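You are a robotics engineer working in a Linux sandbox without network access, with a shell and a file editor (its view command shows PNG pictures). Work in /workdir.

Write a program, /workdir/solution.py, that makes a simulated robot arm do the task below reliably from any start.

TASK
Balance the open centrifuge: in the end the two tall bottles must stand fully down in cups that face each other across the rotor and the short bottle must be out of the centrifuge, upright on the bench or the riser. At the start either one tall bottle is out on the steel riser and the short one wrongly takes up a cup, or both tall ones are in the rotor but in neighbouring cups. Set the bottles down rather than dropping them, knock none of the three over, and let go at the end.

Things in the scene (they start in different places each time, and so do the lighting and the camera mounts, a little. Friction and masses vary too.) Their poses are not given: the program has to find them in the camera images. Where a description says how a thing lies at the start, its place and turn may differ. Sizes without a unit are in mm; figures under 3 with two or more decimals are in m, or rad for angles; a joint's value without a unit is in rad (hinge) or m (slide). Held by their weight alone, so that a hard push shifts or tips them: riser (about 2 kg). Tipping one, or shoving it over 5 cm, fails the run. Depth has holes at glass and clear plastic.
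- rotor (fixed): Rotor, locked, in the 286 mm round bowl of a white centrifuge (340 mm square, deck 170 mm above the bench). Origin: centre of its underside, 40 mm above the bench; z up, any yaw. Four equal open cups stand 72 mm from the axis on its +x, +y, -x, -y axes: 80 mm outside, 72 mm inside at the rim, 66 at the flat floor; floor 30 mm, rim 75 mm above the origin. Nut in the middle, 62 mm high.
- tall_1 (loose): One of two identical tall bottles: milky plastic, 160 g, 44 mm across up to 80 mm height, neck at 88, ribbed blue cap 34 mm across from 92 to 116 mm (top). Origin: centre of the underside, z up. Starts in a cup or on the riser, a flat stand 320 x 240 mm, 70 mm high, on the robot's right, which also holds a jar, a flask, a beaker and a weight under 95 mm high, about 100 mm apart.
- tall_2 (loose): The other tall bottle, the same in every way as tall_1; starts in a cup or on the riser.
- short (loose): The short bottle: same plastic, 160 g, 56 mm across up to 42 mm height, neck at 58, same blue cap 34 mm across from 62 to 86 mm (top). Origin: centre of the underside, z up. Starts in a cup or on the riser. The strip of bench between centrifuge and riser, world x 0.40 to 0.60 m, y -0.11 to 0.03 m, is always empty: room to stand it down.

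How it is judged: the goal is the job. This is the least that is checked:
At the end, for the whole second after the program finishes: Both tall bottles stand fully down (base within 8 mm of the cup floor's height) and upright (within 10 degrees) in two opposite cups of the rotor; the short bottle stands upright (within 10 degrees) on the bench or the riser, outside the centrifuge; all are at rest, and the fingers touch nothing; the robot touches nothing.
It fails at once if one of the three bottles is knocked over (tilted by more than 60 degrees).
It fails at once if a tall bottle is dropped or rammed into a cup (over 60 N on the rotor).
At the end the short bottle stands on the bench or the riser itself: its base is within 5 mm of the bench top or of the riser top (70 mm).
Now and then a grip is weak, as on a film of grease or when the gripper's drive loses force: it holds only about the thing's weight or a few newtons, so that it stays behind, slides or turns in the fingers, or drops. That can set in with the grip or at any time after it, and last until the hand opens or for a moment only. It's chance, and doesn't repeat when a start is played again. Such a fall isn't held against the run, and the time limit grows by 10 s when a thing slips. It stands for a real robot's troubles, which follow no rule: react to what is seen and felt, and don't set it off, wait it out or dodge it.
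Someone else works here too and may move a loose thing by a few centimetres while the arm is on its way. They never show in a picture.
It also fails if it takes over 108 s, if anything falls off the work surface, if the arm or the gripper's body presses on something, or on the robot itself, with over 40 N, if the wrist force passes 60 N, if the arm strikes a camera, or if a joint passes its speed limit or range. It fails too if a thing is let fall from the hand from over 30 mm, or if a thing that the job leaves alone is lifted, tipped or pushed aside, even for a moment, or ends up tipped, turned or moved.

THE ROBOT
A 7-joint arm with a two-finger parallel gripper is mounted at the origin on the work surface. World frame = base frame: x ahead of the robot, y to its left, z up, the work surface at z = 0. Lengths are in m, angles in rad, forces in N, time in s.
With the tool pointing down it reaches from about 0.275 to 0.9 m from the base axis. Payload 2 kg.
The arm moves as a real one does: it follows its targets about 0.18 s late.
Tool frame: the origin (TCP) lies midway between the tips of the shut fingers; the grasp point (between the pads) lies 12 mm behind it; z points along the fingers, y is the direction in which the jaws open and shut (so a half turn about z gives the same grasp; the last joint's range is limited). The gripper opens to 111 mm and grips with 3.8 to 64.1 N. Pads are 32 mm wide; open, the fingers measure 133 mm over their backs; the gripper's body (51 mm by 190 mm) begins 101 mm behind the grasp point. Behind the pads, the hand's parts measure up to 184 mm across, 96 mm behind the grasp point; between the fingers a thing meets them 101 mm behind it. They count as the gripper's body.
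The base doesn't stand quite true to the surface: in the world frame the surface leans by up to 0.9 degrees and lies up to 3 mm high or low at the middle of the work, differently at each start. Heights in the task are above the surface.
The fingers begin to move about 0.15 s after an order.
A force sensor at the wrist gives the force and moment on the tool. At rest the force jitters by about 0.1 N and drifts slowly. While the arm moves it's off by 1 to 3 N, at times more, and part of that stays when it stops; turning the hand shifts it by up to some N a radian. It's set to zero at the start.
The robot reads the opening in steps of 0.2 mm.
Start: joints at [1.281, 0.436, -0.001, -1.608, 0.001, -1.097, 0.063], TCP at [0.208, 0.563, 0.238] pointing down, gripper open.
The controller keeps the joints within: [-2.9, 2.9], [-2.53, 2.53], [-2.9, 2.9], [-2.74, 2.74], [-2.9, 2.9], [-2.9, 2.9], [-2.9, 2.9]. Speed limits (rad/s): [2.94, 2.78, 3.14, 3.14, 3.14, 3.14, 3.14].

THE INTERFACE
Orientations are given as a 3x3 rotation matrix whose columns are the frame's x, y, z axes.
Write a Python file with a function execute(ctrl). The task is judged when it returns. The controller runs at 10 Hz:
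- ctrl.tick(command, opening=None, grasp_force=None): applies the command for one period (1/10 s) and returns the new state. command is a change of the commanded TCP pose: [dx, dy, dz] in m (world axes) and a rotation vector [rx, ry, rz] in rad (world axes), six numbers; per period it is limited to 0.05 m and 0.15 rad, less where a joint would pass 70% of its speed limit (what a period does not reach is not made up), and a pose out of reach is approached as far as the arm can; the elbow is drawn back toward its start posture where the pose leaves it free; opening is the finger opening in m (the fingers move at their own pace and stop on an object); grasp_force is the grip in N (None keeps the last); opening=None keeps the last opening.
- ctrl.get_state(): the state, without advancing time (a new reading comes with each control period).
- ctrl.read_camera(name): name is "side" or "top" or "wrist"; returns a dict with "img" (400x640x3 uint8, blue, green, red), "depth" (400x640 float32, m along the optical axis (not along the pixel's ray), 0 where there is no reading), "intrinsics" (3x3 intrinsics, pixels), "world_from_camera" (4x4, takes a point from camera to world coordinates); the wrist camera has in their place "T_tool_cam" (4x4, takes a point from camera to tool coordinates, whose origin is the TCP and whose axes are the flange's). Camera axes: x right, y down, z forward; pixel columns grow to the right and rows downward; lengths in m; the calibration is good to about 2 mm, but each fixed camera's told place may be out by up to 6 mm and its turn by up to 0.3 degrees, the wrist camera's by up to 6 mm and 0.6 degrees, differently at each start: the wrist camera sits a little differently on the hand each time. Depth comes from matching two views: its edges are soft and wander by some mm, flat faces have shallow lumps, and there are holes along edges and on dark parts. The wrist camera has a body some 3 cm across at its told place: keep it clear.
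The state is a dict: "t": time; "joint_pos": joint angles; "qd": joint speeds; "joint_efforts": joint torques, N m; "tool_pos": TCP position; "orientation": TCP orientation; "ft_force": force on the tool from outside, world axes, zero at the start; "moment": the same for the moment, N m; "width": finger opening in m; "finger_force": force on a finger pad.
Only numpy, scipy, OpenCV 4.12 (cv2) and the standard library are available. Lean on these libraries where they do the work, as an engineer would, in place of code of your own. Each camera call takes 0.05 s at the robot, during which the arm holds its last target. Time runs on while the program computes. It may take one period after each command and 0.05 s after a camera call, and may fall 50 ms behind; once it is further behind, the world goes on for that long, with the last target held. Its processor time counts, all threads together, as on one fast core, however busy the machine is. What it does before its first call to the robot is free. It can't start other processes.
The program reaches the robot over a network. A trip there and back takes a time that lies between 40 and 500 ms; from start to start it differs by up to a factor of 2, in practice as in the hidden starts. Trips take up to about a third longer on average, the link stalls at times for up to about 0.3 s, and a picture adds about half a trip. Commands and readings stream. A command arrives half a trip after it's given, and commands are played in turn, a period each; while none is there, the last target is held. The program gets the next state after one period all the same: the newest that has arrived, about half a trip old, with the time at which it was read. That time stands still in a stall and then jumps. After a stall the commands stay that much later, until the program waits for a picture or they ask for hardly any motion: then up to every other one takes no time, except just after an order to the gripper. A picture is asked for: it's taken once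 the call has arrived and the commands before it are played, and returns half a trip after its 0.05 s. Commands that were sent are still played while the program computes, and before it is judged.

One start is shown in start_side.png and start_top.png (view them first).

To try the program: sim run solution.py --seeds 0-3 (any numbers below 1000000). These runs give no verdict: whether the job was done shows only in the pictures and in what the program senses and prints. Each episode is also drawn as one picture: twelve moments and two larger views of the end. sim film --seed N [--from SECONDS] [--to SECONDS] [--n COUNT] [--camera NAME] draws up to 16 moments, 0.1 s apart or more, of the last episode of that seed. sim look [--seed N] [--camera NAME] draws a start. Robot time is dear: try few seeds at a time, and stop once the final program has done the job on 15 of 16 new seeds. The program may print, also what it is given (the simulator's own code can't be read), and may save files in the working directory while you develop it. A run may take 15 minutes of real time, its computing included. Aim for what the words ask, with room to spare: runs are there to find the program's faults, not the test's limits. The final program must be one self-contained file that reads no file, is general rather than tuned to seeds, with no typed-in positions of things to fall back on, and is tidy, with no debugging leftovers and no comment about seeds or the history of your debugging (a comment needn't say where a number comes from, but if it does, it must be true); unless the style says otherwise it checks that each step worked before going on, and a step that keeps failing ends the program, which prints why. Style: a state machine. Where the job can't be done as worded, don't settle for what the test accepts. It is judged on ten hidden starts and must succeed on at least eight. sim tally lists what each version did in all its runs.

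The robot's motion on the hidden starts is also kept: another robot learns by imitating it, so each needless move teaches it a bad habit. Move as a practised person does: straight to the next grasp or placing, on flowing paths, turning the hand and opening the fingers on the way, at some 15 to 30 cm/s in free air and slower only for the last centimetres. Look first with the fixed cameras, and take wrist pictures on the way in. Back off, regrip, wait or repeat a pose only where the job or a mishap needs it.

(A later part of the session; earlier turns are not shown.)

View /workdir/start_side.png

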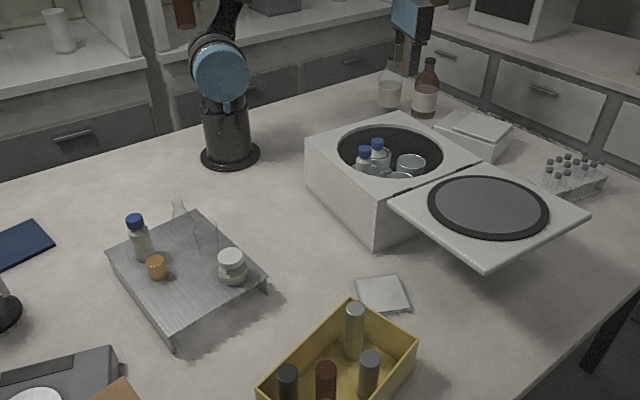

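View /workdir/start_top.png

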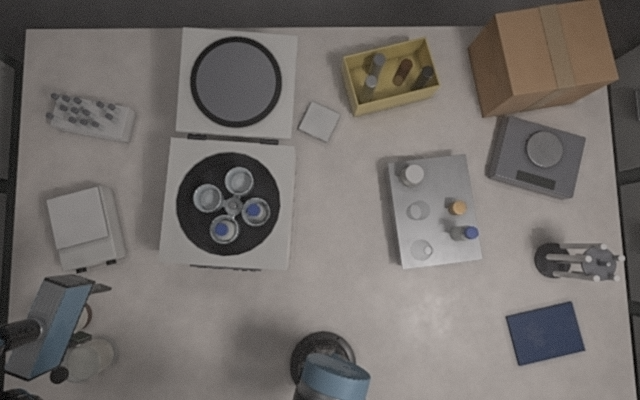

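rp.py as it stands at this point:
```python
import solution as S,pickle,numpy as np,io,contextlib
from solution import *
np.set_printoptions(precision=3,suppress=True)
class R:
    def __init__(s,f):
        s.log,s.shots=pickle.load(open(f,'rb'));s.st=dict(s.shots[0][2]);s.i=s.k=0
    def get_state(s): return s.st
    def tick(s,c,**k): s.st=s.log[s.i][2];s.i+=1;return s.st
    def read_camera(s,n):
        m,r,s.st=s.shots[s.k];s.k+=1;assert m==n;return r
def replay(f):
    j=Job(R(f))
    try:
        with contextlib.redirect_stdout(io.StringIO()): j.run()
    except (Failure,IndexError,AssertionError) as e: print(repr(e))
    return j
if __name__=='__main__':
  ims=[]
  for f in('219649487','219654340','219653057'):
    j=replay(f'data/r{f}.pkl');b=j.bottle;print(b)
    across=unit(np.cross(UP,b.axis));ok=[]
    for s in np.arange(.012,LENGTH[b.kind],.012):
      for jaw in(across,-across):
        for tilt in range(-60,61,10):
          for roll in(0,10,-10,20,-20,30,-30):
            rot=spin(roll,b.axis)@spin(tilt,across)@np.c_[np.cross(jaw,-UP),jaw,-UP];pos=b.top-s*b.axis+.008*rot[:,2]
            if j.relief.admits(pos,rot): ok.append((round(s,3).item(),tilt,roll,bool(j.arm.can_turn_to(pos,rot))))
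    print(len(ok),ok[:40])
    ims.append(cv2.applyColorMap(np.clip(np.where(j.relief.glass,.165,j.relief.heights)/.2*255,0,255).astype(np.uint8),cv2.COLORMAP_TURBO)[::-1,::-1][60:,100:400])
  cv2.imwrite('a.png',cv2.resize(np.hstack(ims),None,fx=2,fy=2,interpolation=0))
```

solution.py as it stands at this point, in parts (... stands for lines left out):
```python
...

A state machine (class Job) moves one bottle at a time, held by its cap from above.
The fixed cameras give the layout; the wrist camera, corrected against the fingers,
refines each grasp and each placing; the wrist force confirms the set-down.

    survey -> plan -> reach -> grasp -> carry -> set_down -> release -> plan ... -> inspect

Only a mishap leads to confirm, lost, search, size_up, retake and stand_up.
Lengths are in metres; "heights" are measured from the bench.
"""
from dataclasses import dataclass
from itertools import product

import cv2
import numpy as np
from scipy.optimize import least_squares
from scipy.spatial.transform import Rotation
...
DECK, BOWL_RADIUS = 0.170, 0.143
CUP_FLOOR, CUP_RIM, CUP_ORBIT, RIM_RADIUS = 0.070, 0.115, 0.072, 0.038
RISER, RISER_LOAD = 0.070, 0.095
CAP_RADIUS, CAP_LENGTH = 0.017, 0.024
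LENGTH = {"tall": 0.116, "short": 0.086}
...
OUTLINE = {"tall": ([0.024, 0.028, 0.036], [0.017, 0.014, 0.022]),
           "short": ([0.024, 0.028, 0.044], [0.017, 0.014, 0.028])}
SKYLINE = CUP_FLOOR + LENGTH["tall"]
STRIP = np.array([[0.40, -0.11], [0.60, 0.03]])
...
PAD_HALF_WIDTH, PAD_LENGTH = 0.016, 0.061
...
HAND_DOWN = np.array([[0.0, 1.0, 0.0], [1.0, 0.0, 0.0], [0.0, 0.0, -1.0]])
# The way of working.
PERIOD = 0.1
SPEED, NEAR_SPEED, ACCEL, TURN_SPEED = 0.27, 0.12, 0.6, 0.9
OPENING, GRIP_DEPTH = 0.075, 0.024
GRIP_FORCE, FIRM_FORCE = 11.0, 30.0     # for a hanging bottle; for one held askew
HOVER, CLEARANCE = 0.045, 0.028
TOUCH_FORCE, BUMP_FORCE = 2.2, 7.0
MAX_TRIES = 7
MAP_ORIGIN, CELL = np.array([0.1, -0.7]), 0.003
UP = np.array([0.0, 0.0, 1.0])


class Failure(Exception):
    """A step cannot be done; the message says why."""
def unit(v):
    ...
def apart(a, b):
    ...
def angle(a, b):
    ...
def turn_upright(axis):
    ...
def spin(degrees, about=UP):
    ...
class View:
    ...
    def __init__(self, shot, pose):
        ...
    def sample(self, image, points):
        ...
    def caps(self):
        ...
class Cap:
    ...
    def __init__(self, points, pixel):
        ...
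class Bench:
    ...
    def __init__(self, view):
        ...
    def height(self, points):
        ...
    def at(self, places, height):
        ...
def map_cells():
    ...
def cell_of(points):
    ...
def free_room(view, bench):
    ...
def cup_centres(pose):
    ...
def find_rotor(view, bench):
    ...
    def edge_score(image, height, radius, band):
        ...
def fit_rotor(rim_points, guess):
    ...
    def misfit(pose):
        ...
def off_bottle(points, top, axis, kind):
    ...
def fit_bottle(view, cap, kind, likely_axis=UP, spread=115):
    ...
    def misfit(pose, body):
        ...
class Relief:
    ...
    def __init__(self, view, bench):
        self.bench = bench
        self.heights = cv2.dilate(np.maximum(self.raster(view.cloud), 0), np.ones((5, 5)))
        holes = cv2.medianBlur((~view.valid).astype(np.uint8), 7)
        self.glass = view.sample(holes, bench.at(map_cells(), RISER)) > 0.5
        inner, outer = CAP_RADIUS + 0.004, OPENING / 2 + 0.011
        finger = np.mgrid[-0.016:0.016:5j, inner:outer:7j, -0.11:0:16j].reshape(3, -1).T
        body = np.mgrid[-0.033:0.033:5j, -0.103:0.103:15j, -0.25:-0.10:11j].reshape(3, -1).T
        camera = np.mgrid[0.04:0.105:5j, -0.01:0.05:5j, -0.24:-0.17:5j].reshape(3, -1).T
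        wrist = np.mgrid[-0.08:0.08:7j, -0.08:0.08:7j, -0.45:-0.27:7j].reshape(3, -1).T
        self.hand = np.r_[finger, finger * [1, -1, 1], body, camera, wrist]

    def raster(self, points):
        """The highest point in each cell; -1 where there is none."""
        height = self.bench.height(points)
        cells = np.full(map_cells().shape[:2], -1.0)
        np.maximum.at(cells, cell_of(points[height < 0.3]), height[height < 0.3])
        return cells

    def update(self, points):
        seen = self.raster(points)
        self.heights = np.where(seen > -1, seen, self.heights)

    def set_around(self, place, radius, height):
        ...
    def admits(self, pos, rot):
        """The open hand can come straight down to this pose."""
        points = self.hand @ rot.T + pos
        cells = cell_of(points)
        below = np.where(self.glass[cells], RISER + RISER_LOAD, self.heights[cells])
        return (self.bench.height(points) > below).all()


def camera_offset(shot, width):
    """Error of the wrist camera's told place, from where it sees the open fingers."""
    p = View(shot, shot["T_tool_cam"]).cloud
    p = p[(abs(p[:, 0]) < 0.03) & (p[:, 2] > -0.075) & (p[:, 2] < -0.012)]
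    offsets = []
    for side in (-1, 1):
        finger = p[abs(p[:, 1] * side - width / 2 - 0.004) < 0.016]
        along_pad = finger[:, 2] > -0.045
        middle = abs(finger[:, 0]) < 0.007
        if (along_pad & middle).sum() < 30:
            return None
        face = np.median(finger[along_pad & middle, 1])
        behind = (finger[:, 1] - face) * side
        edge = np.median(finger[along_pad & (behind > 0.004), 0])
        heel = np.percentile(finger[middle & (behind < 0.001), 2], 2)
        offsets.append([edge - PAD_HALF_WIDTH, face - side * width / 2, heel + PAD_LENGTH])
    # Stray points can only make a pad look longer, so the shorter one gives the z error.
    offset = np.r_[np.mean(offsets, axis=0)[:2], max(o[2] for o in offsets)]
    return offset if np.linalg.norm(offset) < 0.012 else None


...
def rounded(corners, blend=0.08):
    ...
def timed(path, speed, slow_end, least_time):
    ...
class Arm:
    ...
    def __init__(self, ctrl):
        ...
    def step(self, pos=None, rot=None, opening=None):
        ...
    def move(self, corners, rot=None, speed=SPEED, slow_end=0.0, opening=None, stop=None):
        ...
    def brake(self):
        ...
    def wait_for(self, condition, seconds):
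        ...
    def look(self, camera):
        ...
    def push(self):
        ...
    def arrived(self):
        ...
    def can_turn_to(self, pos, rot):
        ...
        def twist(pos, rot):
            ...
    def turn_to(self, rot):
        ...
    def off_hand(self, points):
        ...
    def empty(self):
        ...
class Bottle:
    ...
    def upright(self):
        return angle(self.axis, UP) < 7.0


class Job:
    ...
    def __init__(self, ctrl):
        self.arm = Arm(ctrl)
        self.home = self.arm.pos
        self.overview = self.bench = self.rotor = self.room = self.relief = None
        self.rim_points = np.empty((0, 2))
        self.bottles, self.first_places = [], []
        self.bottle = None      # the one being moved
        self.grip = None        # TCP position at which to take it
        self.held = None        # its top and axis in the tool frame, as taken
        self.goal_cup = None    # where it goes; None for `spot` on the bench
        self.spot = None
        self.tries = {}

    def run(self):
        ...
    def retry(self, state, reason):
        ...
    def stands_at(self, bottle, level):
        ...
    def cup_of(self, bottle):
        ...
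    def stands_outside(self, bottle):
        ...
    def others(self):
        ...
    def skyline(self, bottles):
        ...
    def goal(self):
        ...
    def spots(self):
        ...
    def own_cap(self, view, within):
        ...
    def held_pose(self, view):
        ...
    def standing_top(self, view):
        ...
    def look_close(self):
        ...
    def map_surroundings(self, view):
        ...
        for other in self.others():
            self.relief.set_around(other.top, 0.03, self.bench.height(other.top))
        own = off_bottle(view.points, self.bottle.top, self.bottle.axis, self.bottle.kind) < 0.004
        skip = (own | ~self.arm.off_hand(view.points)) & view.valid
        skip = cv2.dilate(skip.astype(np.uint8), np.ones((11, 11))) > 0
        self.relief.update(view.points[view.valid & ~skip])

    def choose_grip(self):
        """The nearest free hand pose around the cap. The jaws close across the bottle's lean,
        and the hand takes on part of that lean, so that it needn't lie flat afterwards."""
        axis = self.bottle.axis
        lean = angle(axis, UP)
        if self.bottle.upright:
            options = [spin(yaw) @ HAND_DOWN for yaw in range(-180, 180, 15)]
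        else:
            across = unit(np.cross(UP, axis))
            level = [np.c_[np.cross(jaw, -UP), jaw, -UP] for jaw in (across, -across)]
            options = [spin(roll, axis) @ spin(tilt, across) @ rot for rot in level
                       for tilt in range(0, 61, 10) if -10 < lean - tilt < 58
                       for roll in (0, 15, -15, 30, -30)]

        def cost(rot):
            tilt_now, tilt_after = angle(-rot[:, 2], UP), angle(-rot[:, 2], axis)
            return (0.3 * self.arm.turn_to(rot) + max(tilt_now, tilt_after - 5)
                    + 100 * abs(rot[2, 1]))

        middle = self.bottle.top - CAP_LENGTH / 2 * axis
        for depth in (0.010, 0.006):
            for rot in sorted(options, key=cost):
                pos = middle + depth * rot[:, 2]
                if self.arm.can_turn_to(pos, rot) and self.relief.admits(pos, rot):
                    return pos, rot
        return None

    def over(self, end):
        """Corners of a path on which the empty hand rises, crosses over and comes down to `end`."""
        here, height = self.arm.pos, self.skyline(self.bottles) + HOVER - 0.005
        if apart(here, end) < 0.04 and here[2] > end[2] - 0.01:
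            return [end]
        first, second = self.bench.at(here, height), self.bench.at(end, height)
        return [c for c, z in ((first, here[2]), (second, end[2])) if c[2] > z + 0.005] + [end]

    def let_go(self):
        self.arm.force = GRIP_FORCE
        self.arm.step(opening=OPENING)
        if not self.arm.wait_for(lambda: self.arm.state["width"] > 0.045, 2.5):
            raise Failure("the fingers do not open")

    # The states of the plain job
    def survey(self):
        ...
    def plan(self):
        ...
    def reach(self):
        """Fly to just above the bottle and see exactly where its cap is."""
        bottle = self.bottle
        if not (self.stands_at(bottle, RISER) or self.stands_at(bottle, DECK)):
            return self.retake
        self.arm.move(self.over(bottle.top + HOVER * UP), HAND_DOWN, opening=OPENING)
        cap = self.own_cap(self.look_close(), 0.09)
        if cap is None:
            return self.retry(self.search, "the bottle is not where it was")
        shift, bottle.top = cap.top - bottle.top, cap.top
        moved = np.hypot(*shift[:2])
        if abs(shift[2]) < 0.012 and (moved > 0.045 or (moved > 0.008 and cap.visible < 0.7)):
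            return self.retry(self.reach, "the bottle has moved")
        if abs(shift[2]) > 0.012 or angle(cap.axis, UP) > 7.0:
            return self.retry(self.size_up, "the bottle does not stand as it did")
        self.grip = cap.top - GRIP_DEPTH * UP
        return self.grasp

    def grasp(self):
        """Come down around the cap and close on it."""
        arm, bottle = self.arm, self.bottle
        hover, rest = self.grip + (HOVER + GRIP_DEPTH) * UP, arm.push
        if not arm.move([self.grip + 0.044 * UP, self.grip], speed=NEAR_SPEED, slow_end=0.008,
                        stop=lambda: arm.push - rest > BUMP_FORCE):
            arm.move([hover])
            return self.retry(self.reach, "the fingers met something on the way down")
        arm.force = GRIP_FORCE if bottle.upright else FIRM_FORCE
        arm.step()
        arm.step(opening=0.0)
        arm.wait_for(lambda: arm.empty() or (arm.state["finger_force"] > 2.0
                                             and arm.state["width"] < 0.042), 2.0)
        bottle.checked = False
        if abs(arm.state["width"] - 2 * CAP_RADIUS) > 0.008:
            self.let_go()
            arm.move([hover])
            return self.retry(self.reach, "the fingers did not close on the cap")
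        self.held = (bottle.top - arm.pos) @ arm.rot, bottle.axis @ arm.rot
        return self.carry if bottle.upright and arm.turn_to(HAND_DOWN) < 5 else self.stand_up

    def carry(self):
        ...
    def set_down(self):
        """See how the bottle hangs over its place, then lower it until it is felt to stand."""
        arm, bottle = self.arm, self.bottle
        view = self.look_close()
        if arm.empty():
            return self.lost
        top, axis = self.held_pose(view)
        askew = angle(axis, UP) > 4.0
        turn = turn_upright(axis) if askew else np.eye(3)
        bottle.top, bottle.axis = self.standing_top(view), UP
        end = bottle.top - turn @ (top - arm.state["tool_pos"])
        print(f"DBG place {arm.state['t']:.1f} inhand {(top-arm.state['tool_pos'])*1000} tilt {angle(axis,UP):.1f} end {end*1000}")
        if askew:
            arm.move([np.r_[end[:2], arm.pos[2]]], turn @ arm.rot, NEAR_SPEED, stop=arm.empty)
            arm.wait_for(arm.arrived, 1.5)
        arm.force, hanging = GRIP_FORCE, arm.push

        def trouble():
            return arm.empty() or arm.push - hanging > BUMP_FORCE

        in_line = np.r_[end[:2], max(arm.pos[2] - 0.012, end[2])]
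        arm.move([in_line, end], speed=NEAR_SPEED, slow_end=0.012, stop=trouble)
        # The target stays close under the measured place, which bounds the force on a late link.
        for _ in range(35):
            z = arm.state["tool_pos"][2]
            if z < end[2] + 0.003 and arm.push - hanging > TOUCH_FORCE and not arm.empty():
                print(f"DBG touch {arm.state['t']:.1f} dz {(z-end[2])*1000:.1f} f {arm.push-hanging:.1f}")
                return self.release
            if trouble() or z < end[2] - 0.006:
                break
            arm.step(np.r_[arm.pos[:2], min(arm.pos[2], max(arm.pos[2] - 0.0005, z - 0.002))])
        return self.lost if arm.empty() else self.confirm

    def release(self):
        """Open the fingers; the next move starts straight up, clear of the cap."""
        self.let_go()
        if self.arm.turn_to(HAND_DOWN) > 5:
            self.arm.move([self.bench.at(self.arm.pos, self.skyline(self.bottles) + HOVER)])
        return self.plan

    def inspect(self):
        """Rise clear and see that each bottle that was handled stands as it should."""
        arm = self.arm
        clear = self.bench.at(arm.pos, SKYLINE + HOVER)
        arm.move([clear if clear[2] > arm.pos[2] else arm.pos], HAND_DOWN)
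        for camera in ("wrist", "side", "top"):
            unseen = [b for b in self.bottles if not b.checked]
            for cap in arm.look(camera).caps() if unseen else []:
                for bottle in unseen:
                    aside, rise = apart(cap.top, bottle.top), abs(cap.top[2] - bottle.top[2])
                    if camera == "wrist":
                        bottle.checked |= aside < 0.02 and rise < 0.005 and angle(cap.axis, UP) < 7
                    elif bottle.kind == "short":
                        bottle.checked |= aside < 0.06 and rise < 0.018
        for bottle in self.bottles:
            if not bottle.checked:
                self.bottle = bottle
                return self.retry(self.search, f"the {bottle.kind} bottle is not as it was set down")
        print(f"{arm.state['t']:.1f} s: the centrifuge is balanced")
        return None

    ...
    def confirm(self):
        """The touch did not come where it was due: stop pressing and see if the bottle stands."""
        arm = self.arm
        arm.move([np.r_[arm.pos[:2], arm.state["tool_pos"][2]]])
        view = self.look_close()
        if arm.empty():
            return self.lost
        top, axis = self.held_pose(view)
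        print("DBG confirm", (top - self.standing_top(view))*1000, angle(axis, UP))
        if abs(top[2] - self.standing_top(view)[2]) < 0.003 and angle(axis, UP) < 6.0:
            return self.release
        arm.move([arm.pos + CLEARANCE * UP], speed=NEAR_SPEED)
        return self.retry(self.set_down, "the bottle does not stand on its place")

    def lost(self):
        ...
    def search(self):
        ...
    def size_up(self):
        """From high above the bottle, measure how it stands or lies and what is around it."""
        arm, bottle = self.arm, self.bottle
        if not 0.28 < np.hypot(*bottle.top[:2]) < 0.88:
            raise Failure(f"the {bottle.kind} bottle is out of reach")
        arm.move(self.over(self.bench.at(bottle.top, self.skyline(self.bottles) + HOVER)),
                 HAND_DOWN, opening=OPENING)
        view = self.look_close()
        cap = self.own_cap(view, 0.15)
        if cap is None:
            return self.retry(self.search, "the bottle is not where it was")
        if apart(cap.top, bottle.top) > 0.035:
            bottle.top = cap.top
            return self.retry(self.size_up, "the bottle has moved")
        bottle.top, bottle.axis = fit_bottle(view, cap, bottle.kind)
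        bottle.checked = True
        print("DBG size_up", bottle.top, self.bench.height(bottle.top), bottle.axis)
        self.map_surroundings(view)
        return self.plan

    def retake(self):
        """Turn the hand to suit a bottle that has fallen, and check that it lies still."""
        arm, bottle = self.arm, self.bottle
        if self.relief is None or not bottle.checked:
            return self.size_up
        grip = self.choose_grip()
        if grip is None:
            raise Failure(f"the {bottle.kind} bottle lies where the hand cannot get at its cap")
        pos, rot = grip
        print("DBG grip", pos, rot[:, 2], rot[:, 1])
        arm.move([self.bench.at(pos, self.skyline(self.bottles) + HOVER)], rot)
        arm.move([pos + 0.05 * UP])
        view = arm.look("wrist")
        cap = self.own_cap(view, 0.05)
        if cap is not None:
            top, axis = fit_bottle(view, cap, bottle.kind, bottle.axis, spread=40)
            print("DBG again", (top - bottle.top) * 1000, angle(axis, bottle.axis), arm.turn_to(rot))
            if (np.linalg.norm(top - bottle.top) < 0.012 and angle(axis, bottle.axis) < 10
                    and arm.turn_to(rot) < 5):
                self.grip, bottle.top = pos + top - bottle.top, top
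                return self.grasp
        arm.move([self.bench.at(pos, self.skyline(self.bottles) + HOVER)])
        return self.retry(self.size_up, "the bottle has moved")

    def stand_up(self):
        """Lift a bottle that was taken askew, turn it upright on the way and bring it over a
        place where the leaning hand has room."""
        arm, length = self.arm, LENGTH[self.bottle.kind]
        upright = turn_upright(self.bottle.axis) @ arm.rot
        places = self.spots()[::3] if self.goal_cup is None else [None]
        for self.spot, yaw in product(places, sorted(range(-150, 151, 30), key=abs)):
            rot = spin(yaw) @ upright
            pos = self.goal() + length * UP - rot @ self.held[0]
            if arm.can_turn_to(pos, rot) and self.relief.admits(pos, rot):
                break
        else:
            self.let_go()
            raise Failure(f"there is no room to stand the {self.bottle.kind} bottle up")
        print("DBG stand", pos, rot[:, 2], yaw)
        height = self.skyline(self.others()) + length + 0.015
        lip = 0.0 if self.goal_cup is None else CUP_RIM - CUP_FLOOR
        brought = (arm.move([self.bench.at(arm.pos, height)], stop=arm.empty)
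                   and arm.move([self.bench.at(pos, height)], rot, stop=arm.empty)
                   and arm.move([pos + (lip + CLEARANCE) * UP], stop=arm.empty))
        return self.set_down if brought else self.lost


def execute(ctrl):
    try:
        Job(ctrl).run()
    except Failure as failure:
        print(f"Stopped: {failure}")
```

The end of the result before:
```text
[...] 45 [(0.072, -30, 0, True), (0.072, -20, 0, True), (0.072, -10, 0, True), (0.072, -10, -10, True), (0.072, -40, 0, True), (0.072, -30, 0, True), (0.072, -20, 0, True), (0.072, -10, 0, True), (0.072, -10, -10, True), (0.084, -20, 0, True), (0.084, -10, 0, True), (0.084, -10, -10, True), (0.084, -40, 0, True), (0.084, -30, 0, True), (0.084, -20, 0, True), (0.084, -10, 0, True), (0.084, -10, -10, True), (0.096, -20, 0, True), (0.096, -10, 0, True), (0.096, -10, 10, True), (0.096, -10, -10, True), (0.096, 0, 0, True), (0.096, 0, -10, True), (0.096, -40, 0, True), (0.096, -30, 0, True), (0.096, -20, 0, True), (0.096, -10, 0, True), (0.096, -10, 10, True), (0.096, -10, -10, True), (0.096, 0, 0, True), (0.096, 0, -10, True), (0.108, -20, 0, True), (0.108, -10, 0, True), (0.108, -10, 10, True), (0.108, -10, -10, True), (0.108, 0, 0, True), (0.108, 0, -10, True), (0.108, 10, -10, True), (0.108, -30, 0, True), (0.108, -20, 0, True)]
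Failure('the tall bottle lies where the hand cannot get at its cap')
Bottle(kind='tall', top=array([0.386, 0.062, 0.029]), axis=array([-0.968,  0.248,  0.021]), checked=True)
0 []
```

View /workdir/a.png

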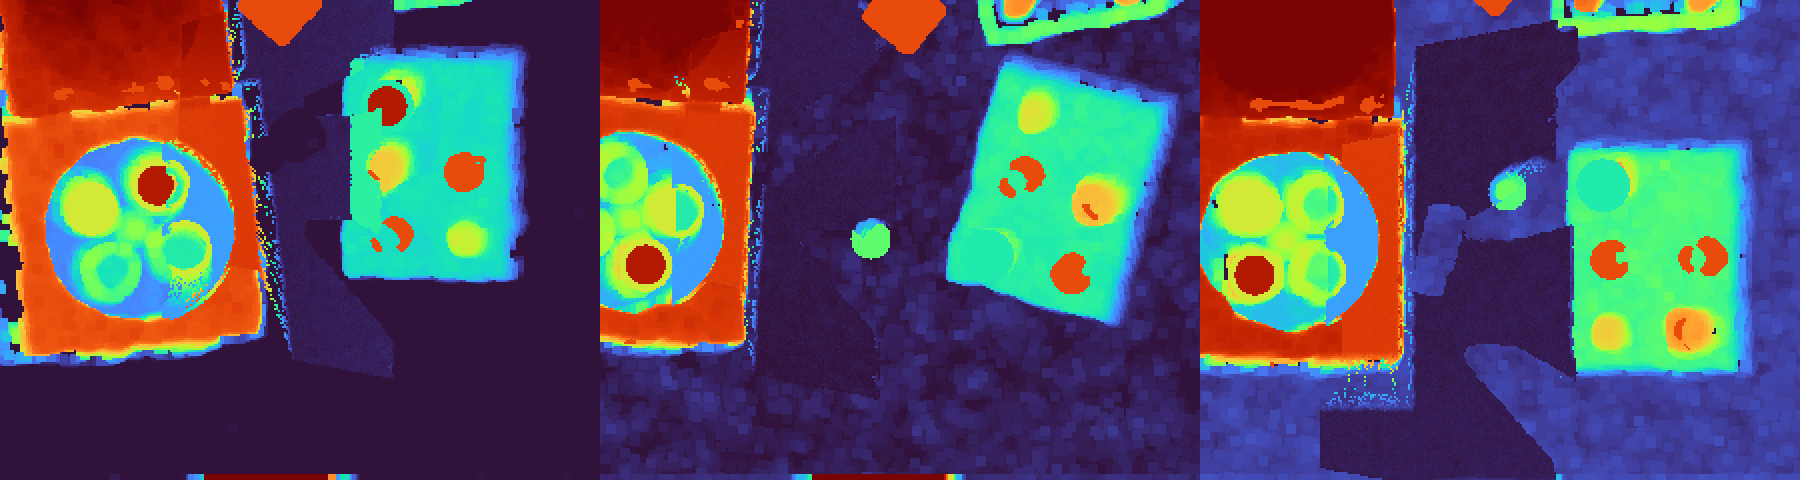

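```bash
cd /workdir; python3 - <<'E'
s=open('solution.py').read()
def rep(a,b):
    global s
    assert s.count(a)==1,a
    s=s.replace(a,b)
def between(a,b,new):
    global s
    i=s.index(a);k=s.index(b,i);s=s[:i]+new+s[k:]
rep("retake and stand_up.","retake, lay_aside and stand_up.")
rep("""        self.heights = cv2.dilate(np.maximum(self.raster(view.cloud), 0), np.ones((5, 5)))
""","""        seen = self.raster(view.cloud, Bench(view))
        self.heights = cv2.dilate(np.where(seen > 0.012, seen, 0), np.ones((5, 5)))
""")
rep('''    def raster(self, points):''','''    @staticmethod
    def raster(points, bench):''')
rep("height = self.bench.height(points)\n        cells","height = bench.height(points)\n        cells")
rep("self.raster(points)","self.raster(points, self.bench)")
rep('''def camera_offset(''','''def grips(kind, top, axis, by_body):
    """Hand poses that take a bottle, the plainest first. The jaws close across its lean.
    At the cap the hand takes on part of that lean, so that it needn't lie flat afterwards."""
    if angle(axis, UP) < UPRIGHT:
        return [(top - GRIP_DEPTH * UP, spin(yaw) @ HAND_DOWN)
                for yaw in sorted(range(-180, 180, 15), key=abs)]
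    lean, across = angle(axis, UP), unit(np.cross(UP, axis))
    if by_body:
        downs = np.arange(0.055, LENGTH[kind] - 0.010, 0.010)
        tilts = sorted(range(-40, 41, 10), key=abs)
    else:
        downs = [CAP_LENGTH / 2]
        tilts = sorted((t for t in range(0, 61, 10) if -10 < lean - t < 58),
                       key=lambda t: max(t, lean - t - 5))
    poses = []
    for roll, tilt, side in product((0, 12, -12, 24, -24), tilts, (1, -1)):
        jaw = side * across
        rot = spin(roll, axis) @ spin(tilt, across) @ np.c_[np.cross(UP, jaw), jaw, -UP]
        poses += [(top - down * axis + 0.008 * rot[:, 2], rot) for down in downs]
    return poses


def camera_offset(''')
rep("MAX_TRIES = 7","UPRIGHT = 7.0                           # degrees\nMAX_TRIES = 7")
rep("angle(self.axis, UP) < 7.0","angle(self.axis, UP) < UPRIGHT")
rep("angle(cap.axis, UP) > 7.0","angle(cap.axis, UP) > UPRIGHT")
rep("bottle.checked |= aside < 0.02 and rise < 0.005 and angle(cap.axis, UP) < 7","bottle.checked |= (aside < 0.02 and rise < 0.005\n                                           and angle(cap.axis, UP) < UPRIGHT)")
rep("angle(axis, UP) < 6.0","angle(axis, UP) < UPRIGHT")
between("    def choose_grip(self):","    def over(",'''    def fits(self, pos, rot):
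        return self.arm.can_turn_to(pos, rot) and self.relief.admits(pos, rot)

    def free_grip(self, top, axis, by_body=False):
        """The plainest grip for which the hand has room, or None."""
        return next((g for g in grips(self.bottle.kind, top, axis, by_body) if self.fits(*g)), None)

    # Moves that several states share

''')
rep("""        self.held = None """,'''        self.by_body = False    # taken by the body, where the cap can't be got at
        self.held = None ''')
rep("        self.grip = cap.top - GRIP_DEPTH * UP\n","        self.grip, self.by_body = cap.top - GRIP_DEPTH * UP, False\n")
between("        arm.step()\n        arm.step(opening=0.0)","    def carry",'''        width = 2 * (OUTLINE[bottle.kind][1][-1] if self.by_body else CAP_RADIUS)
        arm.step()
        arm.step(opening=0.0)
        arm.wait_for(lambda: arm.empty() or (arm.state["finger_force"] > 2.0
                                             and arm.state["width"] < width + 0.008), 2.0)
        bottle.checked = False
        if abs(arm.state["width"] - width) > 0.008:
            self.let_go()
            arm.move([hover])
            return self.retry(self.reach, "the fingers did not close on the bottle")
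        self.held = (bottle.top - arm.pos) @ arm.rot, bottle.axis @ arm.rot
        if bottle.upright and arm.turn_to(HAND_DOWN) < 5:
            return self.carry
        return self.lay_aside if self.by_body else self.stand_up

''')
between("        arm.force, hanging = GRIP_FORCE","    def release",'''        arm.force = GRIP_FORCE
        if self.lower(end):
            return self.release
        return self.lost if arm.empty() else self.confirm

''')
rep('''    def let_go(self):''','''    def lower(self, end):
        """Lower the bottle in hand to TCP position `end`. True if it is felt to touch there."""
        arm, hanging = self.arm, self.arm.push

        def trouble():
            return arm.empty() or arm.push - hanging > BUMP_FORCE

        in_line = np.r_[end[:2], max(arm.pos[2] - 0.012, end[2])]
        arm.move([in_line, end], speed=NEAR_SPEED, slow_end=0.012, stop=trouble)
        # The target stays close under the measured place, which bounds the force on a late link.
        for _ in range(35):
            z = arm.state["tool_pos"][2]
            if z < end[2] + 0.003 and arm.push - hanging > TOUCH_FORCE:
                print(f"DBG touch {arm.state['t']:.1f} dz {(z-end[2])*1000:.1f} f {arm.push-hanging:.1f}")
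                return not arm.empty()
            if trouble() or z < end[2] - 0.006:
                break
            arm.step(np.r_[arm.pos[:2], min(arm.pos[2], max(arm.pos[2] - 0.0005, z - 0.002))])
        arm.step(np.r_[arm.pos[:2], arm.state["tool_pos"][2]])
        return False

    def bring(self, pos, rot):
        """Lift a bottle held askew clear of everything, turn it on the way, come down to `pos`."""
        arm = self.arm
        height = self.skyline(self.others()) + LENGTH[self.bottle.kind] + 0.015
        return (arm.move([self.bench.at(arm.pos, height)], stop=arm.empty)
                and arm.move([self.bench.at(pos, height)], rot, stop=arm.empty)
                and arm.move([pos], stop=arm.empty))

    def let_go(self):''')
rep('''due: stop pressing and see if''','''due: see if''')
rep('''        arm.move([np.r_[arm.pos[:2], arm.state["tool_pos"][2]]])
''','')
rep("""        arm.move(self.over(self.bench.at(bottle.top, self.skyline(self.bottles) + HOVER)),
                 HAND_DOWN, opening=OPENING)
""","""        vantage = self.bench.at(bottle.top - 0.06 * HAND_DOWN[:, 0], self.skyline(self.bottles) + HOVER)
        arm.move(self.over(vantage), HAND_DOWN, opening=OPENING)
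""")
rep("apart(cap.top, bottle.top) > 0.035","apart(cap.top, bottle.top) > 0.05")
rep("""        grip = self.choose_grip()
        if grip is None:
            raise Failure(f"the {bottle.kind} bottle lies where the hand cannot get at its cap")
""","""        grip = self.free_grip(bottle.top, bottle.axis)
        self.by_body = grip is None
        if self.by_body:
            grip = self.free_grip(bottle.top, bottle.axis, by_body=True)
        if grip is None:
            raise Failure(f"the {bottle.kind} bottle lies where the hand cannot get at it")
""")
between("        view = arm.look(\"wrist\")\n        cap = self.own_cap(view, 0.05)","def execute",'''        view = arm.look("wrist")
        cap = self.own_cap(view, 0.05)
        top, axis = bottle.top, bottle.axis
        if cap is not None:
            top, axis = fit_bottle(view, cap, bottle.kind, axis, spread=40)
        print("DBG again", cap is not None, (top - bottle.top) * 1000, angle(axis, bottle.axis), arm.turn_to(rot))
        if (np.linalg.norm(top - bottle.top) < 0.012 and angle(axis, bottle.axis) < 10
                and arm.turn_to(rot) < 5):
            self.grip, bottle.top = pos + top - bottle.top, top
            return self.grasp
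        arm.move([self.bench.at(pos, self.skyline(self.bottles) + HOVER)])
        return self.retry(self.size_up, "the bottle has moved")

    def lay_aside(self):
        """Lay a bottle held by its body on the open bench, turned so that its cap can be taken."""
        arm, bottle = self.arm, self.bottle
        flat = unit(bottle.axis * [1, 1, 0])
        level = Rotation.align_vectors([flat], [bottle.axis])[0].as_matrix() @ arm.rot
        spots = [s for s in self.spots() if self.room[cell_of(s)] > 0.085
                 and all(apart(s, b.top) > 0.12 for b in self.others())]
        for spot, yaw in product(spots[::7], TURNS):
            rot, axis = spin(yaw) @ level, spin(yaw) @ flat
            top = self.bench.at(spot + LENGTH[bottle.kind] / 2 * axis[:2], OUTLINE[bottle.kind][1][-1])
            pos = top - rot @ self.held[0]
            if self.fits(pos + 0.004 * UP, rot) and self.free_grip(top, axis) is not None:
                break
        else:
            self.let_go()
            raise Failure(f"there is no room to lay the {bottle.kind} bottle aside")
        print("DBG lay", pos, axis, yaw)
        if not self.bring(pos + CLEARANCE * UP, rot):
            return self.lost
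        arm.wait_for(arm.arrived, 1.5)
        self.lower(pos)
        self.let_go()
        bottle.top = top
        arm.move([self.bench.at(pos, self.skyline(self.bottles) + HOVER)])
        return self.retry(self.size_up, "the bottle had to be laid aside")

    def stand_up(self):
        """Bring a bottle held askew upright over a place where the leaning hand has room."""
        bottle = self.bottle
        upright = turn_upright(bottle.axis) @ self.arm.rot
        spots = self.spots()[::3] if self.goal_cup is None else [None]
        for spot, yaw in product(spots, TURNS):
            self.spot, rot = spot, spin(yaw) @ upright
            pos = self.goal() + LENGTH[bottle.kind] * UP - rot @ self.held[0]
            if self.fits(pos, rot):
                print("DBG stand", pos, rot[:, 2], yaw)
                lip = 0.0 if self.goal_cup is None else CUP_RIM - CUP_FLOOR
                return self.set_down if self.bring(pos + (lip + CLEARANCE) * UP, rot) else self.lost
        self.let_go()
        raise Failure(f"there is no room to stand the {bottle.kind} bottle up")


''')
rep("MAX_TRIES = 7","TURNS = sorted(range(-150, 151, 30), key=abs)\nMAX_TRIES = 7")
open('solution.py','w').write(s)
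E
sim run inj.py --seeds 1,5,7,3 2>&1 | grep -v -e drawn -e printed | cut -c1-420
```

```text
seed 1: ran (12.08 s, 0.3 s of it while the program computed)
  peaks (forces smoothed over 0.04 s; joint_speed as a share of its limit): {'wrist_N': 7.49, 'joint_speed': 0.24}
    rotor [0.475 0.197 1.08 ] [('tall', array([ 0.659, -0.181,  0.175])), ('tall', array([0.54 , 0.163, 0.178])), ('short', array([0.505, 0.263, 0.149]))]
    reach shift [ 4.24  -6.866  8.255] cam [-3.066 -2.855 -1.039] rotor [0.48  0.19  1.126]
    INJECT 6.6167 [ 0.568 -0.004  0.268]
    7.7 s: the bottle slipped out
    DBG found wrist [ 0.556 -0.011  0.043] 0.044260530245191505
    DBG size_up [ 0.544 -0.01   0.029] 0.02770198281600001 [-0.986  0.167  0.005]
    reach shift [0. 0. 0.] cam [-3.066 -2.855 -1.039] rotor [0.48  0.19  1.126]
    Traceback (most recent call last):
      File "/workdir/inj.py", line 26, in execute
        st=st();tr.append(f'{n}@{t0:.1f}')
      File "/workdir/solution.py", line 890, in retake
        raise Failure(f"the {bottle.kind} bottle lies where the hand cannot get at it")
    sol.Failure: the short bottle lies where the hand cannot get at it
    survey@0.0 plan@0.3 reach@0.3 grasp@3.2 carry@4.9 lost@7.4 search@7.7 size_up@8.6 plan@10.4 reach@10.4
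    /workdir/data/r219763010.pkl
seed 5: ran (22.55 s, 0.33 s of it while the program computed)
  peaks (forces smoothed over 0.04 s; joint_speed as a share of its limit): {'wrist_N': 20.11, 'joint_speed': 0.24}
    rotor [0.484 0.356 0.21 ] [('short', array([0.503, 0.283, 0.157])), ('tall', array([ 0.435, -0.181,  0.181])), ('tall', array([0.421, 0.331, 0.188]))]
    reach shift [ 1.828  3.458 -0.606] cam [ 4.199  2.708 -0.74 ] rotor [0.488 0.355 0.24 ]
    DBG place 8.4 inhand [ 0.092 -0.319 22.826] tilt 1.0 end [459.908  -6.681  59.82 ]
    DBG touch 10.3 dz 0.1 f 10.0
    reach shift [ 3.637 -0.714  0.115] cam [ 4.199  2.708 -0.74 ] rotor [0.488 0.355 0.24 ]
    INJECT 16.4833 [ 0.473 -0.021  0.303]
    17.8 s: the bottle slipped out
    DBG found wrist [0.569 0.103 0.037] 0.03832451339278908
    DBG size_up [0.564 0.092 0.02 ] 0.0218447541793137 [-0.873 -0.487  0.013]
    reach shift [0. 0. 0.] cam [ 4.199  2.708 -0.74 ] rotor [0.488 0.355 0.24 ]
    Traceback (most recent call last):
      File "/workdir/inj.py", line 26, in execute
        st=st();tr.append(f'{n}@{t0:.1f}')
      File "/workdir/solution.py", line 890, in retake
        raise Failure(f"the {bottle.kind} bottle lies where the hand cannot get at it")
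    sol.Failure: the tall bottle lies where the hand cannot get at it
    survey@0.0 plan@0.4 reach@0.4 grasp@3.2 carry@4.9 set_down@7.6 release@10.3 plan@10.9 reach@10.9 grasp@13.5 carry@15.2 lost@17.4 search@17.8 size_up@18.7 plan@20.8 reach@20.8
    /workdir/data/r219770648.pkl
seed 7: ran (56.61 s, 0.87 s of it while the program computed)
  peaks (forces smoothed over 0.04 s; joint_speed as a share of its limit): {'wrist_N': 18.37, 'joint_speed': 0.32}
    rotor [0.568 0.341 0.39 ] [('tall', array([0.539, 0.404, 0.195])), ('short', array([0.497, 0.314, 0.164])), ('tall', array([ 0.412, -0.414,  0.185]))]
    reach shift [ 4.914  6.68  -1.136] cam [-0.973 -0.383 -1.259] rotor [0.569 0.345 0.392]
    DBG place 8.5 inhand [ 0.042  0.637 23.152] tilt 0.7 end [459.958   1.363  64.722]
    DBG touch 10.2 dz 0.5 f 6.0
    reach shift [ 3.022 -3.01  -0.222] cam [-0.973 -0.383 -1.259] rotor [0.569 0.345 0.392]
    INJECT 17.3917 [ 0.449 -0.287  0.305]
    18.7 s: the bottle slipped out
    DBG found wrist [ 0.565 -0.042  0.041] 0.03780288672744434
    21.4 s: the bottle has moved
    DBG size_up [ 0.653 -0.015  0.026] 0.0218263527044803 [-0.2    0.98   0.009]
    reach shift [0. 0. 0.] cam [-0.973 -0.383 -1.259] rotor [0.569 0.345 0.392]
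    DBG grip [ 0.674 -0.117  0.017] [-0.035  0.17  -0.985] [0.98 0.2  0.  ]
    DBG again True [ 0.695  1.397 -2.533] 0.5871911557818704 3.2560729487500782e-15
    DBG lay [ 0.622 -0.169  0.017] [-0.2   0.98  0.  ] 0
    DBG touch 34.8 dz -2.1 f 3.8
    36.6 s: the bottle had to be laid aside
    DBG size_up [ 0.602 -0.071  0.024] 0.020427924822287263 [-0.208  0.978  0.004]
    reach shift [0. 0. 0.] cam [-0.973 -0.383 -1.259] rotor [0.569 0.345 0.392]
    DBG grip [ 0.606 -0.087  0.017] [ 0.134 -0.629 -0.766] [ 0.978  0.208 -0.   ]
    DBG again True [-0.827  6.551 -0.722] 0.4253990711554579 1.7319957793485369e-15
    DBG stand [0.596 0.284 0.176] [-0.159  0.747 -0.646] 0
    DBG place 49.2 inhand [ 0.964 -5.197 16.989] tilt 0.5 end [596.238 282.708 173.893]
    DBG touch 51.0 dz 1.5 f 2.4
    55.2 s: the centrifuge is balanced
    survey@0.0 plan@0.3 reach@0.3 grasp@3.1 carry@4.9 set_down@7.7 release@10.2 plan@10.8 reach@10.8 grasp@14.5 carry@16.2 lost@18.3 search@18.7 size_up@19.6 size_up@21.4 plan@23.0 reach@23.0 retake@23.0 grasp@25.6 lay_aside@27.2 size_up@36.6 plan@38.1 reach@38.1 retake@38.1 grasp@41.5 stand_up@43.1 set_down@48.2 release@51.0 plan@52.3 inspect@52.3
    /workdir/data/r219794236.pkl
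seed 3: ran (19.67 s, 0.29 s of it while the program computed)
  peaks (forces smoothed over 0.04 s; joint_speed as a share of its limit): {'wrist_N': 9.97, 'joint_speed': 0.24}
    rotor [0.565 0.32  1.05 ] [('tall', array([0.624, 0.28 , 0.189])), ('short', array([ 0.578, -0.191,  0.159])), ('tall', array([0.525, 0.257, 0.188]))]
    reach shift [1.126 6.421 0.321] cam [-0.38   0.914 -0.753] rotor [0.563 0.324 1.031]
    INJECT 5.2083 [0.526 0.264 0.189]
    6.2 s: the bottle slipped out
    DBG found wrist [0.526 0.278 0.186] 0.18317302546747227
    DBG size_up [0.524 0.261 0.188] 0.1858673040644818 [-0.072 -0.019  0.997]
    reach shift [1.724 3.52  0.41 ] cam [-0.38   0.914 -0.753] rotor [0.563 0.324 1.028]
    DBG place 14.2 inhand [-0.036  0.132 22.925] tilt 0.4 end [501.345 361.545 165.881]
    DBG touch 16.3 dz -0.2 f 4.2
    18.2 s: the centrifuge is balanced
    survey@0.0 plan@0.3 reach@0.3 grasp@3.2 carry@4.9 lost@6.0 search@6.2 size_up@7.1 plan@8.9 reach@8.9 grasp@10.5 carry@12.2 set_down@13.4 release@16.3 plan@16.8 inspect@16.8
    /workdir/data/r219768465.pkl
4 run
```

View /workdir/pics/film_44_7.png

```bash
cd /workdir; ls -t pics | head -4; python3 - <<'E'
from rp import *
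ims=[];w=[]
for f in('219763010','219770648'):
    j=replay(f'data/r{f}.pkl');b=j.bottle;print(b)
    for body in(False,True):
        res=[]
        for pos,rot in grips(b.kind,b.top,b.axis,body):
            r=j.relief;p=r.hand@rot.T+pos;c=cell_of(p);bad=j.bench.height(p)<=np.where(r.glass[c],.165,r.heights[c])
            res.append((bad.sum(),bool(j.arm.can_turn_to(pos,rot)),rot[:,2],r.hand[bad][:2],p[bad][:2]))
        res.sort(key=lambda r:r[0])
        for r in res[:6]:print(body,str(r).replace('\n',''))
    ims.append(cv2.resize(cv2.applyColorMap(np.clip(np.where(j.relief.glass,.165,j.relief.heights)/.2*255,0,255).astype(np.uint8),cv2.COLORMAP_TURBO)[::-1,::-1][60:260,70:390],None,fx=2,fy=2,interpolation=0));w.append(j.arm.ctrl.shots[-1][1]['img'])
cv2.imwrite('a.png',np.vstack([np.hstack(ims),np.hstack(w)]))
E
```

View /workdir/a.png

```text
The path /workdir/pics/film_44_7.png does not exist. Please provide a valid path.
```

```text
film_40_7.png
film_40_5.png
film_40_3.png
film_40_1.png
Failure('the short bottle lies where the hand cannot get at it')
Bottle(kind='short', top=array([ 0.544, -0.01 ,  0.029]), axis=array([-0.986,  0.167,  0.005]), checked=True)
False (np.int64(188), True, array([ 0.686,  0.198, -0.7  ]), array([[-0.016,  0.035, -0.007],       [-0.016,  0.035,  0.   ]]), array([[ 0.54 , -0.037,  0.005],       [ 0.545, -0.035, -0.001]]))
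False (np.int64(229), False, array([ 0.686,  0.198, -0.7  ]), array([[-0.016,  0.049, -0.015],       [-0.008,  0.044, -0.007]]), array([[0.571, 0.025, 0.062],       [0.569, 0.025, 0.051]]))
False (np.int64(303), True, array([ 0.799,  0.128, -0.588]), array([[-0.016,  0.03 ,  0.   ],       [-0.016,  0.035, -0.007]]), array([[ 0.549, -0.031,  0.   ],       [ 0.542, -0.036,  0.003]]))
False (np.int64(356), True, array([ 0.66 ,  0.049, -0.749]), array([[-0.016,  0.044,  0.   ],       [-0.016,  0.049,  0.   ]]), array([[ 0.543, -0.049,  0.003],       [ 0.542, -0.054,  0.002]]))
False (np.int64(375), False, array([ 0.799,  0.128, -0.588]), array([[-0.016,  0.049, -0.015],       [-0.008,  0.044, -0.029]]), array([[0.568, 0.025, 0.063],       [0.551, 0.022, 0.065]]))
False (np.int64(433), False, array([ 0.66 ,  0.049, -0.749]), array([[-0.016,  0.044, -0.11 ],       [-0.016,  0.044, -0.103]]), array([[0.508, 0.022, 0.124],       [0.513, 0.022, 0.119]]))
True (np.int64(12), False, array([-0.463,  0.262, -0.847]), array([[-0.033, -0.103, -0.1  ],       [-0.033, -0.088, -0.1  ]]), array([[ 0.673, -0.147,  0.069],       [ 0.675, -0.133,  0.072]]))
True (np.int64(16), True, array([-0.463,  0.262, -0.847]), array([[-0.033, -0.103, -0.115],       [-0.033, -0.103, -0.1  ]]), array([[0.656, 0.051, 0.156],       [0.649, 0.055, 0.144]]))
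True (np.int64(16), False, array([-0.607,  0.265, -0.749]), array([[-0.033, -0.103, -0.115],       [-0.033, -0.103, -0.1  ]]), array([[ 0.682, -0.148,  0.066],       [ 0.673, -0.144,  0.055]]))
True (np.int64(16), False, array([-0.607,  0.265, -0.749]), array([[-0.016, -0.044,  0.   ],       [-0.016, -0.049,  0.   ]]), array([[ 0.619, -0.062,  0.003],       [ 0.618, -0.067,  0.002]]))
True (np.int64(17), True, array([-0.304,  0.25 , -0.919]), array([[-0.033, -0.103, -0.115],       [-0.033, -0.103, -0.1  ]]), array([[0.637, 0.053, 0.159],       [0.632, 0.057, 0.145]]))
True (np.int64(17), False, array([-0.304,  0.25 , -0.919]), array([[ 0.   , -0.103, -0.175],       [ 0.   , -0.103, -0.16 ]]), array([[ 0.652, -0.163,  0.16 ],       [ 0.648, -0.159,  0.147]]))
Failure('the tall bottle lies where the hand cannot get at it')
Bottle(kind='tall', top=array([0.564, 0.092, 0.02 ]), axis=array([-0.873, -0.487,  0.013]), checked=True)
False (np.int64(102), True, array([ 0.795,  0.149, -0.588]), array([[-0.016,  0.021, -0.007],       [-0.016,  0.021,  0.   ]]), array([[0.578, 0.072, 0.017],       [0.584, 0.073, 0.013]]))
False (np.int64(102), False, array([ 0.795,  0.149, -0.588]), array([[0.   , 0.039, 0.   ],       [0.   , 0.044, 0.   ]]), array([[ 0.563,  0.13 , -0.001],       [ 0.561,  0.134, -0.003]]))
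False (np.int64(106), True, array([ 0.712,  0.044, -0.701]), array([[-0.016,  0.021, -0.007],       [-0.016,  0.021,  0.   ]]), array([[0.576, 0.071, 0.019],       [0.581, 0.072, 0.014]]))
False (np.int64(106), False, array([ 0.712,  0.044, -0.701]), array([[-0.008,  0.049,  0.   ],       [ 0.   ,  0.035,  0.   ]]), array([[ 0.563,  0.141, -0.001],       [ 0.565,  0.126,  0.   ]]))
False (np.int64(107), True, array([ 0.638,  0.176, -0.749]), array([[-0.016,  0.021,  0.   ],       [-0.016,  0.026, -0.015]]), array([[0.58 , 0.073, 0.008],       [0.573, 0.067, 0.02 ]]))
False (np.int64(107), False, array([ 0.638,  0.176, -0.749]), array([[0.008, 0.044, 0.   ],       [0.008, 0.049, 0.   ]]), array([[ 0.554,  0.133, -0.   ],       [ 0.552,  0.137, -0.001]]))
True (np.int64(11), True, array([ 0.204,  0.337, -0.919]), array([[-0.016,  0.035,  0.   ],       [-0.016,  0.039,  0.   ]]), array([[ 0.625,  0.09 , -0.001],       [ 0.627,  0.086, -0.002]]))
True (np.int64(11), False, array([ 0.204,  0.337, -0.919]), array([[ 0.008, -0.049,  0.   ],       [ 0.016, -0.035,  0.   ]]), array([[ 0.639,  0.082, -0.001],       [ 0.625,  0.09 , -0.001]]))
True (np.int64(13), True, array([ 0.561,  0.313, -0.766]), array([[-0.016,  0.03 , -0.044],       [-0.016,  0.035, -0.044]]), array([[0.605, 0.08 , 0.037],       [0.607, 0.076, 0.037]]))
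True (np.int64(13), True, array([ 0.561,  0.313, -0.766]), array([[ 0.016, -0.044,  0.   ],       [ 0.016, -0.049, -0.015]]), array([[0.623, 0.175, 0.023],       [0.613, 0.175, 0.035]]))
True (np.int64(13), False, array([ 0.561,  0.313, -0.766]), array([[ 0.016, -0.03 , -0.044],       [ 0.016, -0.035, -0.044]]), array([[0.605, 0.08 , 0.037],       [0.607, 0.076, 0.037]]))
True (np.int64(13), False, array([ 0.561,  0.313, -0.766]), array([[-0.016,  0.044,  0.   ],       [-0.016,  0.049, -0.015]]), array([[0.623, 0.175, 0.023],       [0.613, 0.175, 0.035]]))
```

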